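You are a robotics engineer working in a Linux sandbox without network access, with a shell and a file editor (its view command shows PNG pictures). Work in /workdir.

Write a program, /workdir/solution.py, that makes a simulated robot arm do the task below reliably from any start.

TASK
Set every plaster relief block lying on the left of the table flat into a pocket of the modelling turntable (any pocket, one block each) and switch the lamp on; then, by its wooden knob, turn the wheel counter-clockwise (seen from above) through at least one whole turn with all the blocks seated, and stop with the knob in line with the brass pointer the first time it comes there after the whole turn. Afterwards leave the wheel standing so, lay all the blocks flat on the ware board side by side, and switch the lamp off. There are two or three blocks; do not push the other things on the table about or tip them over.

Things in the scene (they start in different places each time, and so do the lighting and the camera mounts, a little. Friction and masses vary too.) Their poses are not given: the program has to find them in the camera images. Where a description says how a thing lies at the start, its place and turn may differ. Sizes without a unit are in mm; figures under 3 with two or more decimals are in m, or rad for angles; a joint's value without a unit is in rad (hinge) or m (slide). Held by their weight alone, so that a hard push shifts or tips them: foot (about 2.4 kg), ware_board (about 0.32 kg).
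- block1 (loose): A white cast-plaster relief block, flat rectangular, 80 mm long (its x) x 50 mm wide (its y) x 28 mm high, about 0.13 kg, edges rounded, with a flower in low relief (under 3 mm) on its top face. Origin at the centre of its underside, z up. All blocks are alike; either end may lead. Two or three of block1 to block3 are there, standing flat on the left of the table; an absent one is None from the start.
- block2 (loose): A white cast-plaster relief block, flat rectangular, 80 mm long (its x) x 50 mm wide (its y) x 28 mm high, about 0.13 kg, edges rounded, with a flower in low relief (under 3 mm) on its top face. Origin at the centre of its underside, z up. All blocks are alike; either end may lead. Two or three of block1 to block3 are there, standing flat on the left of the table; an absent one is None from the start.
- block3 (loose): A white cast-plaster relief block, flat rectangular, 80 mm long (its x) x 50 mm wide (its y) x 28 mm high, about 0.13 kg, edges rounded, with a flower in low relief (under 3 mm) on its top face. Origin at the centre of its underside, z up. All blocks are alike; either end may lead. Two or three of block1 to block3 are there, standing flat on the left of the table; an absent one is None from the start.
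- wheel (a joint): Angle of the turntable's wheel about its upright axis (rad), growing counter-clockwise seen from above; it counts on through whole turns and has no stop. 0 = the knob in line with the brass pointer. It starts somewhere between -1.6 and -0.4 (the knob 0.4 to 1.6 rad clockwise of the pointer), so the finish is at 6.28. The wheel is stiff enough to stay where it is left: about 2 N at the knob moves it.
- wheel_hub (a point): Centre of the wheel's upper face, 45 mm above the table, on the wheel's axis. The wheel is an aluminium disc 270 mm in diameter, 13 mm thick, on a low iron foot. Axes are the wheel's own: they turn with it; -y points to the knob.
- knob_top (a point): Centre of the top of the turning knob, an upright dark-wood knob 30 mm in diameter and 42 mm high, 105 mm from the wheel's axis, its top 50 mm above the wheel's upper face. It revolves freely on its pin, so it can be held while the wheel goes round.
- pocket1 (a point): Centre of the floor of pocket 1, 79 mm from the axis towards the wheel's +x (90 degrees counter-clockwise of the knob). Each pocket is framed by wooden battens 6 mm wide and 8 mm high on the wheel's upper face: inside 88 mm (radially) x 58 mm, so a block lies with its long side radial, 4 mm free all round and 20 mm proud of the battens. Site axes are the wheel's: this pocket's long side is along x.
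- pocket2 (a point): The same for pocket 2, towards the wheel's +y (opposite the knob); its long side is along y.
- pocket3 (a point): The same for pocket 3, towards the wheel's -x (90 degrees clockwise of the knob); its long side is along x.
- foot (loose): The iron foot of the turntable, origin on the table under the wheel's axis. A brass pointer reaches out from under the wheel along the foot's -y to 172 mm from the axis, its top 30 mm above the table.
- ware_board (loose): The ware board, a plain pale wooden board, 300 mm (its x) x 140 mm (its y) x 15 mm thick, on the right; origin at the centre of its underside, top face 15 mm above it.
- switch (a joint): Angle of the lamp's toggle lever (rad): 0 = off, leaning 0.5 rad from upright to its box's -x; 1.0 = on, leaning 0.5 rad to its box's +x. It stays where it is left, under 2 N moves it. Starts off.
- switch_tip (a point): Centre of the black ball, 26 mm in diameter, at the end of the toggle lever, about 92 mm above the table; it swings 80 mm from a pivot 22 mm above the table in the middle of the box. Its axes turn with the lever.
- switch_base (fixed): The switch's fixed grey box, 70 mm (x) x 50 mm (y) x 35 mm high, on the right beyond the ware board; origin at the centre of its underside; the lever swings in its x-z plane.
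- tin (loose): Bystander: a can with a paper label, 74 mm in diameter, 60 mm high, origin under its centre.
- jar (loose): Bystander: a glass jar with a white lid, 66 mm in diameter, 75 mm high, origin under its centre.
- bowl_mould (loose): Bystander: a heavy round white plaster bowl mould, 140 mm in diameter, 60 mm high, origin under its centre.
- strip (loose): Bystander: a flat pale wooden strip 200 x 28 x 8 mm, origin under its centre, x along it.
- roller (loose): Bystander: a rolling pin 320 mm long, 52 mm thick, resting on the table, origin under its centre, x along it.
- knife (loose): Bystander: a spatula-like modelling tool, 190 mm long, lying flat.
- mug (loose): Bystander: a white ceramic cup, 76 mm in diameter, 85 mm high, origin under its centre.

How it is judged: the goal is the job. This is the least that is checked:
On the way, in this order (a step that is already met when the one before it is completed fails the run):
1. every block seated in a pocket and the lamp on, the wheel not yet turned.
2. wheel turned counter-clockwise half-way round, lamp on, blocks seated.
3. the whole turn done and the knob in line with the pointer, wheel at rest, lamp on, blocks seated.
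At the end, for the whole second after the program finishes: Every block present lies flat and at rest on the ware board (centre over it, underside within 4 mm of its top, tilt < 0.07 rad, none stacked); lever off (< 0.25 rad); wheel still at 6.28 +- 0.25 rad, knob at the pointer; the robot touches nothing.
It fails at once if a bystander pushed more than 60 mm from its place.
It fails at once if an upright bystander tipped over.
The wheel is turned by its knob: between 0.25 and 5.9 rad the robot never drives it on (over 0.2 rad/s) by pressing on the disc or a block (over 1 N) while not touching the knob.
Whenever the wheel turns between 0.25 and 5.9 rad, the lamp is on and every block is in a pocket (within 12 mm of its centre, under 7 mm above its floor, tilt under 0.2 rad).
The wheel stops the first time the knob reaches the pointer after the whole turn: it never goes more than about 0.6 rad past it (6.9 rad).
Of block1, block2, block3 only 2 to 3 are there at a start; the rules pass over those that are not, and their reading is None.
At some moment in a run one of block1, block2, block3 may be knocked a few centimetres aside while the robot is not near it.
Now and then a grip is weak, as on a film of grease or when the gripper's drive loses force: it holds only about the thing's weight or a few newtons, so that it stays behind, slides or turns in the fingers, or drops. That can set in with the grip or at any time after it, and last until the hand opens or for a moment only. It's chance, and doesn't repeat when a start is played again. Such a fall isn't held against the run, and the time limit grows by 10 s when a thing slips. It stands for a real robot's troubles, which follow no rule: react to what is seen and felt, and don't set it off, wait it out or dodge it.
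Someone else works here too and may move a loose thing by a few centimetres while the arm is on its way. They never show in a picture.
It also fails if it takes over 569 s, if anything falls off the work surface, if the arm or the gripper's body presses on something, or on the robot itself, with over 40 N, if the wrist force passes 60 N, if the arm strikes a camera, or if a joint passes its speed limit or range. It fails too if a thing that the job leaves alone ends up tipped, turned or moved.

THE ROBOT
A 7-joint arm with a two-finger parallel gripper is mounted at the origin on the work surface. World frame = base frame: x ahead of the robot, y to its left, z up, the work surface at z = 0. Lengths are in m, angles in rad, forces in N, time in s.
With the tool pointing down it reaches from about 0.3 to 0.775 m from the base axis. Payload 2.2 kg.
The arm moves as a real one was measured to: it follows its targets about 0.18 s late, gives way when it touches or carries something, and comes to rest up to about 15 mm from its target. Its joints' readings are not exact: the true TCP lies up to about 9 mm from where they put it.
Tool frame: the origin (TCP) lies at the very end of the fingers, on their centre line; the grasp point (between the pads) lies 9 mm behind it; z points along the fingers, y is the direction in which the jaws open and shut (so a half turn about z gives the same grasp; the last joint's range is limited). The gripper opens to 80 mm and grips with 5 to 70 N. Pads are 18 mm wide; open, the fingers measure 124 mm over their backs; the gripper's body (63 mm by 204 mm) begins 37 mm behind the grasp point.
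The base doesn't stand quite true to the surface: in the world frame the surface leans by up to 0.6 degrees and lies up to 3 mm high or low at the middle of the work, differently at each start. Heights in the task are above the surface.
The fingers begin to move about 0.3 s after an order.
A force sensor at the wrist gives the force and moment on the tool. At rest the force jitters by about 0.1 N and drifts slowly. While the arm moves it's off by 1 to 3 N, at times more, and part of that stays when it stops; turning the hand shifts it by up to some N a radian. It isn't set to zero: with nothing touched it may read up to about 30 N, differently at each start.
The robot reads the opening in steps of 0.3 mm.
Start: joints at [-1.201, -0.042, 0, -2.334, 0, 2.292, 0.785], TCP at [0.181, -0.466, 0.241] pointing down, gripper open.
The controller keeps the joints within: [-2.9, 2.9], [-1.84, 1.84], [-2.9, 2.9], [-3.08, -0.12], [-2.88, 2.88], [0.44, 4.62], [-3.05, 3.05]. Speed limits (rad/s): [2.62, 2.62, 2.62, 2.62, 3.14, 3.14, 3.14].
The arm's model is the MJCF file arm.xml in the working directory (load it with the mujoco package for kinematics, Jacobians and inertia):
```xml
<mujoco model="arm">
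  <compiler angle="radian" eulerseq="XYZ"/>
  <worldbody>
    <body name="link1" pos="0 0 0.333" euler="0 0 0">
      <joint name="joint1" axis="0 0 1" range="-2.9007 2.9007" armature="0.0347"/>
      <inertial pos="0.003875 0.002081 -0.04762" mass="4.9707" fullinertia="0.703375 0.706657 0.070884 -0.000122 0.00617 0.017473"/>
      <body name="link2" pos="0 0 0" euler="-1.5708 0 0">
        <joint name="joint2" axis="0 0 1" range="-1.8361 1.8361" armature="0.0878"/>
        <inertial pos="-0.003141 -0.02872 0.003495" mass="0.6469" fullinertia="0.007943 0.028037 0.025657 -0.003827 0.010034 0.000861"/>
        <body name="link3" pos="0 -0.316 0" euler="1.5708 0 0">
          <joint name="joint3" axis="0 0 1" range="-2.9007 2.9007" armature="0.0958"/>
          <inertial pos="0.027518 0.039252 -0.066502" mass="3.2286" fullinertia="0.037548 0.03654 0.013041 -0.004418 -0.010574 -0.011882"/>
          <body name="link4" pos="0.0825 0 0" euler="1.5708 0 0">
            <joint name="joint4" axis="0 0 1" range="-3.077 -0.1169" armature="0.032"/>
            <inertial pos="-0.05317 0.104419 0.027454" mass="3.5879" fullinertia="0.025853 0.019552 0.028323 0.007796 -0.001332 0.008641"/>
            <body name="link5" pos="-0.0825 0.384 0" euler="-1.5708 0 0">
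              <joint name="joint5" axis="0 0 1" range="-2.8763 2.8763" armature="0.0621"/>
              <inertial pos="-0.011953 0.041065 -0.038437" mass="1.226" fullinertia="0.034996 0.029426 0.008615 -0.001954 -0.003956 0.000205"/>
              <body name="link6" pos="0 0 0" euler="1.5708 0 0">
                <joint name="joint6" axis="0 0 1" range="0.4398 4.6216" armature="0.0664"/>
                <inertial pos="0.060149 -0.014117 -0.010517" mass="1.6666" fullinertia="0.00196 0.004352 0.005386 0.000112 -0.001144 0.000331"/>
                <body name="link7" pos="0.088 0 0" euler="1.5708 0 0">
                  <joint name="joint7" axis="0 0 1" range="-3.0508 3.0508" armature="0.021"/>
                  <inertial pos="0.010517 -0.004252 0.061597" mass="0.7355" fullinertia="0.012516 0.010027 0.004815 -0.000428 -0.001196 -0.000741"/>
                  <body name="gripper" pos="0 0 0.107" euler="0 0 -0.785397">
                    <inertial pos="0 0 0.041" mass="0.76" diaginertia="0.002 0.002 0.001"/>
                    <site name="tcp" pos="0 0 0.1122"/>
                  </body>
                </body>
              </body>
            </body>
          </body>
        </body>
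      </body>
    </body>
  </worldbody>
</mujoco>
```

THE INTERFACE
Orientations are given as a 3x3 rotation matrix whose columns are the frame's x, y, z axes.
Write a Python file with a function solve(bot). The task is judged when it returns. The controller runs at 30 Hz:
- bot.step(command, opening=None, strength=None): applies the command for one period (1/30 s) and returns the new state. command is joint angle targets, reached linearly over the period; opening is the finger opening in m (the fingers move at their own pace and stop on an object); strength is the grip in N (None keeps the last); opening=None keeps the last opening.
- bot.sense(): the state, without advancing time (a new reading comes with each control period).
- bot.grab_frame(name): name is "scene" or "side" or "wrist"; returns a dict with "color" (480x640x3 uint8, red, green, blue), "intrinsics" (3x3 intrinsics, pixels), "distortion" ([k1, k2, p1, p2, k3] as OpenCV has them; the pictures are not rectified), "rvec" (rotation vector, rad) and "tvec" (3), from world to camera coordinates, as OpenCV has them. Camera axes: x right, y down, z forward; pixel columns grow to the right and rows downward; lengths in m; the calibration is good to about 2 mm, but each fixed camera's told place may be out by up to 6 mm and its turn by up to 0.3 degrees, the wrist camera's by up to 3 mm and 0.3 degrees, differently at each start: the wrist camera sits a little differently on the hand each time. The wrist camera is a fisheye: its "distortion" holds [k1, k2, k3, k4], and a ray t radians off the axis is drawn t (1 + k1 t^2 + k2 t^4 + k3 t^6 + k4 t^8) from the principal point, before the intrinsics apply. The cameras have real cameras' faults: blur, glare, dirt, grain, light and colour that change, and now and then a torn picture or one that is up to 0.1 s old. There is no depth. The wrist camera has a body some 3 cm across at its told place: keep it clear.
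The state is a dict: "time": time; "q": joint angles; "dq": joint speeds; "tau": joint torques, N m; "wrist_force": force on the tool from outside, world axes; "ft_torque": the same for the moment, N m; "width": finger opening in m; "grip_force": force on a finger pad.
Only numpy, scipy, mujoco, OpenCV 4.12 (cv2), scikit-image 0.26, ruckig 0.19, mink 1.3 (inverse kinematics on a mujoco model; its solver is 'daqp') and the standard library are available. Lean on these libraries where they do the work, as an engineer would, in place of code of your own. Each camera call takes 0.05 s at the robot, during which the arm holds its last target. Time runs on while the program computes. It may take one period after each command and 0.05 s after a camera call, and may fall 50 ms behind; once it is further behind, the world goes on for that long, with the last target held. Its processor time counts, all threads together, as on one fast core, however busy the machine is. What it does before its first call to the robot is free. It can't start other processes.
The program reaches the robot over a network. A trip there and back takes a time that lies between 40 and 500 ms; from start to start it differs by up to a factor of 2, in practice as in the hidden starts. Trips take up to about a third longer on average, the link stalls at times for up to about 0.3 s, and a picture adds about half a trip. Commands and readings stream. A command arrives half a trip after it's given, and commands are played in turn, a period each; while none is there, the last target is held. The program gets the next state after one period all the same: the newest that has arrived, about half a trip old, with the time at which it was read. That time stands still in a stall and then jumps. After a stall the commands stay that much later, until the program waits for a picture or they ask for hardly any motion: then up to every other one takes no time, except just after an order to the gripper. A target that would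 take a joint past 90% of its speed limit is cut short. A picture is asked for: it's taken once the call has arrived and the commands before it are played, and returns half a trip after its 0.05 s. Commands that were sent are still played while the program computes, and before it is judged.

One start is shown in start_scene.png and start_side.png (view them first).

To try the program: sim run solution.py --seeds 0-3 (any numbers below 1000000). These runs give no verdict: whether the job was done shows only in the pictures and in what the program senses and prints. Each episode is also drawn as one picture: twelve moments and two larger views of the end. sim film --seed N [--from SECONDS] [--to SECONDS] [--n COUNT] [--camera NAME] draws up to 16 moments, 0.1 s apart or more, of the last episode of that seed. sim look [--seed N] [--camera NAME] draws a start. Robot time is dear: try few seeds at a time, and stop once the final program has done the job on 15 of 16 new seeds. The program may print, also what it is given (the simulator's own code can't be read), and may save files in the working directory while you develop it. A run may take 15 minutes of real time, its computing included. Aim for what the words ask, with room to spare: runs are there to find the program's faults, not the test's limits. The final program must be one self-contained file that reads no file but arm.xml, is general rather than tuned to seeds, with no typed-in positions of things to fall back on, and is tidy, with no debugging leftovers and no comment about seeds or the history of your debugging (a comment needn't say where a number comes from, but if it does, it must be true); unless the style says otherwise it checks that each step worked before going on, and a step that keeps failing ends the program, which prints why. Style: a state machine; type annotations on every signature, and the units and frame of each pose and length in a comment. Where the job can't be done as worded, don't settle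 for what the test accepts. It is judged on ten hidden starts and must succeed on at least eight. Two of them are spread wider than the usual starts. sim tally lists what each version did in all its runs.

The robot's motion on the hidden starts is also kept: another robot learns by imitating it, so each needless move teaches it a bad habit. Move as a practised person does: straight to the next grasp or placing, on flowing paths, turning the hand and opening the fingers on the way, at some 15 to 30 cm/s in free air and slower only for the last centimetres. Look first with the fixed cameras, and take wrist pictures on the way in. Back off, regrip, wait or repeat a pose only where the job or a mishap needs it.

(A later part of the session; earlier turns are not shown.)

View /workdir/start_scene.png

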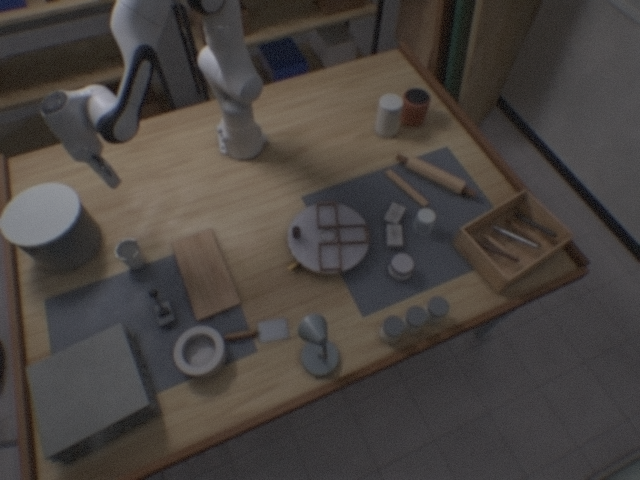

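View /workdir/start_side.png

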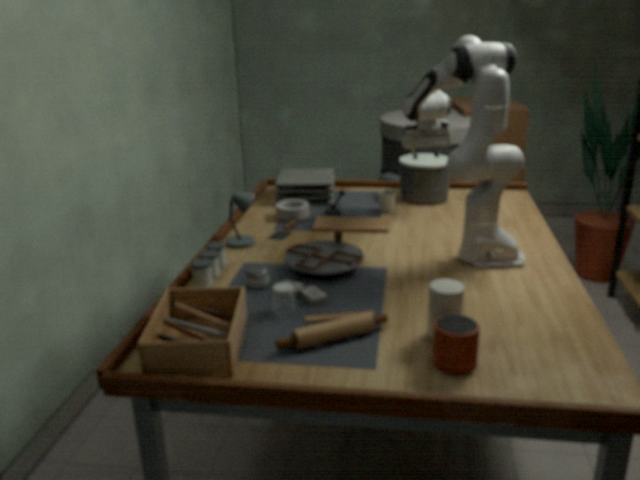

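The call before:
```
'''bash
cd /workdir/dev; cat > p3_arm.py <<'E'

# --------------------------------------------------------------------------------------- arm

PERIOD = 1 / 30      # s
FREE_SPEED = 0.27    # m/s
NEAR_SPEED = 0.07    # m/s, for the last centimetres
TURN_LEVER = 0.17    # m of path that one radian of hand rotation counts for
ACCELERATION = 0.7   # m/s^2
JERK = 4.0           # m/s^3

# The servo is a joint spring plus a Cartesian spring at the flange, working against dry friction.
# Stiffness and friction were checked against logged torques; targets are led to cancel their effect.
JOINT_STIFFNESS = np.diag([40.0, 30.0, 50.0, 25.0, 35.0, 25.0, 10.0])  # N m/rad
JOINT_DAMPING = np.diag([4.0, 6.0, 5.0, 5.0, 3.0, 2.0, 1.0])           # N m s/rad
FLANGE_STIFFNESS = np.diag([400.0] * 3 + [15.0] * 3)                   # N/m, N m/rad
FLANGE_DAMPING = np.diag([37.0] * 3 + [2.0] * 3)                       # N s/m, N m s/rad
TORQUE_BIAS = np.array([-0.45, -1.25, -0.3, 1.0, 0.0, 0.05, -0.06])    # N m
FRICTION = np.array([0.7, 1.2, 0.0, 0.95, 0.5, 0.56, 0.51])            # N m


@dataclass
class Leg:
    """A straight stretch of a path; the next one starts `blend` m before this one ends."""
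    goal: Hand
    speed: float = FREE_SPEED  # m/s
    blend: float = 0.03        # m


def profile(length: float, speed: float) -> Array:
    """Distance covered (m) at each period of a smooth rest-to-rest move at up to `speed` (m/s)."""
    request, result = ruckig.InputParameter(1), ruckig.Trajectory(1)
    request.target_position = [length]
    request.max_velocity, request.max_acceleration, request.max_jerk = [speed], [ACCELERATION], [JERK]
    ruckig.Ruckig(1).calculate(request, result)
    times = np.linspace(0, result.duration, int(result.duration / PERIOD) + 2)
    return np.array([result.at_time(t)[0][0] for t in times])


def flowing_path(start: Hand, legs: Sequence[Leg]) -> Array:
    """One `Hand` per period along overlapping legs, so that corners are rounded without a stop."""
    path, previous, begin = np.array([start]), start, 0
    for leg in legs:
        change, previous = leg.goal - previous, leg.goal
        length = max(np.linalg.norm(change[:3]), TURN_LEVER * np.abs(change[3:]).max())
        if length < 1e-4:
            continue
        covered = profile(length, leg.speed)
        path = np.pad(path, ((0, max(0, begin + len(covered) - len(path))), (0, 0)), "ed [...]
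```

View /workdir/pics/a7.png

```text
13 switch
     fit sup 0.88 vis 1.00 [ 0.5971 -0.4027  0.0024] yaw -0.256 tilt 0.004
-0.5199999999999999
     fit sup 0.54 vis 1.00 [ 0.5631 -0.3962 -0.0106] yaw -0.075 tilt 0.004
     0.17s
13 switch2
     0.00s
13 board
     fit sup 0.89 vis 0.93 [ 0.5072 -0.2407  0.0045] yaw 0.087 tilt 0.002
     0.11s
13 wheel
     fit sup 0.70 vis 0.95 [0.5568 0.0015 0.052 ] yaw -1.690 tilt 0.001
     trace 0.29
pointer (0.784211073946433, -0.16986530799789512)
     0.11s
13 block
     fit sup 1.00 vis 1.00 [0.4484 0.1613 0.0055] yaw 1.688 tilt 0.024
     trace 0.78
     fit sup 0.57 vis 1.00 [0.4538 0.2554 0.0065] yaw 1.476 tilt 0.007
     trace 0.23
     fit sup 0.45 vis 1.00 [0.446  0.1988 0.0034] yaw 1.557 tilt 0.011
     0.13s
13 block2
     fit sup 1.00 vis 1.00 [0.4483 0.1614 0.0054] yaw 1.688 tilt 0.027
     trace 0.79
     fit sup 0.64 vis 1.00 [0.4539 0.2545 0.0066] yaw 1.472 tilt 0.008
     trace 0.20
     fit sup 0.54 vis 0.95 [0.4525 0.1238 0.0066] yaw 0.680 tilt 0.016
     trace 0.08
     fit sup 0.18 vis 0.09 [0.5013 0.0091 0.0426] yaw -1.507 tilt 0.000
     0.23s
13 low
     fit sup 1.00 vis 0.69 [0.4472 0.1611 0.0059] yaw 1.686 tilt 0.023
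     trace 0.63
     fit sup 0.33 vis 0.93 [0.4508 0.2444 0.0022] yaw 1.408 tilt 0.045
     fit sup 0.45 vis 1.00 [0.445  0.1973 0.0015] yaw 1.564 tilt 0.051
     0.14s
13 at
[-0.0225  0.      0.0073]
     0.00s
13 held
     fit sup 0.82 vis 0.23 [0.4627 0.1641 0.1172] yaw 1.685 tilt 0.006
inhand [-0.0237  0.0027  0.0084]
     0.03s
13 pocket
     fit sup 0.91 vis 0.23 [0.5454 0.0577 0.0774] yaw 1.467 tilt 0.012
inhand [-0.0237 -0.0012  0.0082]
     fit sup 0.80 vis 0.15 [0.5543 0.0056 0.0511] yaw -1.700 tilt 0.003
     0.11s
13 shut
     fit sup 0.99 vis 0.70 [0.4567 0.1619 0.0056] yaw 1.704 tilt 0.024
     trace 0.61
     fit sup 0.66 vis 1.00 [0.4534 0.2557 0.0066] yaw 1.473 tilt 0.007
     trace 0.22
     fit sup 0.55 vis 1.00 [ 0.4531  0.1988 -0.001 ] yaw 1.585 tilt 0.043
     trace 0.05
     0.13s
7 switch
     fit sup 0.79 vis 1.00 [ 0.5076 -0.4699 -0.0006] yaw 0.215 tilt 0.004
-0.47999999999999987
     fit sup 0.44 vis 1.00 [ 0.4797 -0.4819 -0.0109] yaw 0.455 tilt 0.001
     0.17s
7 switch2
     0.00s
7 board
     fit sup 0.89 vis 0.93 [ 0.4475 -0.3207  0.0016] yaw 0.103 tilt 0.003
     0.09s
7 wheel
     fit sup 0.80 vis 0.94 [0.6207 0.0672 0.0522] yaw -1.328 tilt 0.006
     trace 0.42
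pointer (0.9156543525416633, -0.2478800819075675)
     0.11s
7 block
     fit sup 0.96 vis 1.00 [0.4072 0.2193 0.007 ] yaw 1.967 tilt 0.049
     trace 0.58
     fit sup 0.58 vis 1.00 [ 0.3471  0.211  -0.0002] yaw 1.574 tilt 0.025
     trace 0.02
     0.13s
7 block2
     fit sup 0.97 vis 1.00 [0.4072 0.2193 0.0069] yaw 1.967 tilt 0.052
     trace 0.59
     fit sup 0.42 vis 1.00 [ 0.3427  0.2125 -0.0008] yaw 1.720 tilt 0.026
     fit sup 0.00 vis 0.00 [0.554 0.084 0.045] yaw -1.210 tilt 0.000
     0.18s
7 low
     fit sup 0.92 vis 0.82 [0.4063 0.219  0.0063] yaw 1.964 tilt 0.050
     trace 0.56
     fit sup 0.59 vis 0.88 [ 0.3454  0.223  -0.0052] yaw 1.556 tilt 0.031
     trace 0.04
     0.12s
7 at
[-0.0061  0.      0.007 ]
     0.00s
7 held
     fit sup 0.92 vis 0.36 [0.4049 0.219  0.1156] yaw 1.950 tilt 0.010
inhand [-0.0063  0.0028  0.0082]
     0.03s
7 pocket
     fit sup 0.77 vis 0.36 [0.5807 0.1427 0.0773] yaw 1.816 tilt 0.014
inhand [-0.0048 -0.0011  0.0067]
     fit sup 0.72 vis 0.07 [0.6168 0.0694 0.0531] yaw -1.316 tilt 0.000
     0.10s
7 shut
     fit sup 0.88 vis 0.82 [0.3942 0.2133 0.0028] yaw 1.990 tilt 0.069
     trace 0.56
     fit sup 0.42 vis 1.00 [0.3305 0.213  0.0022] yaw 1.645 tilt 0.020
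     0.10s
```

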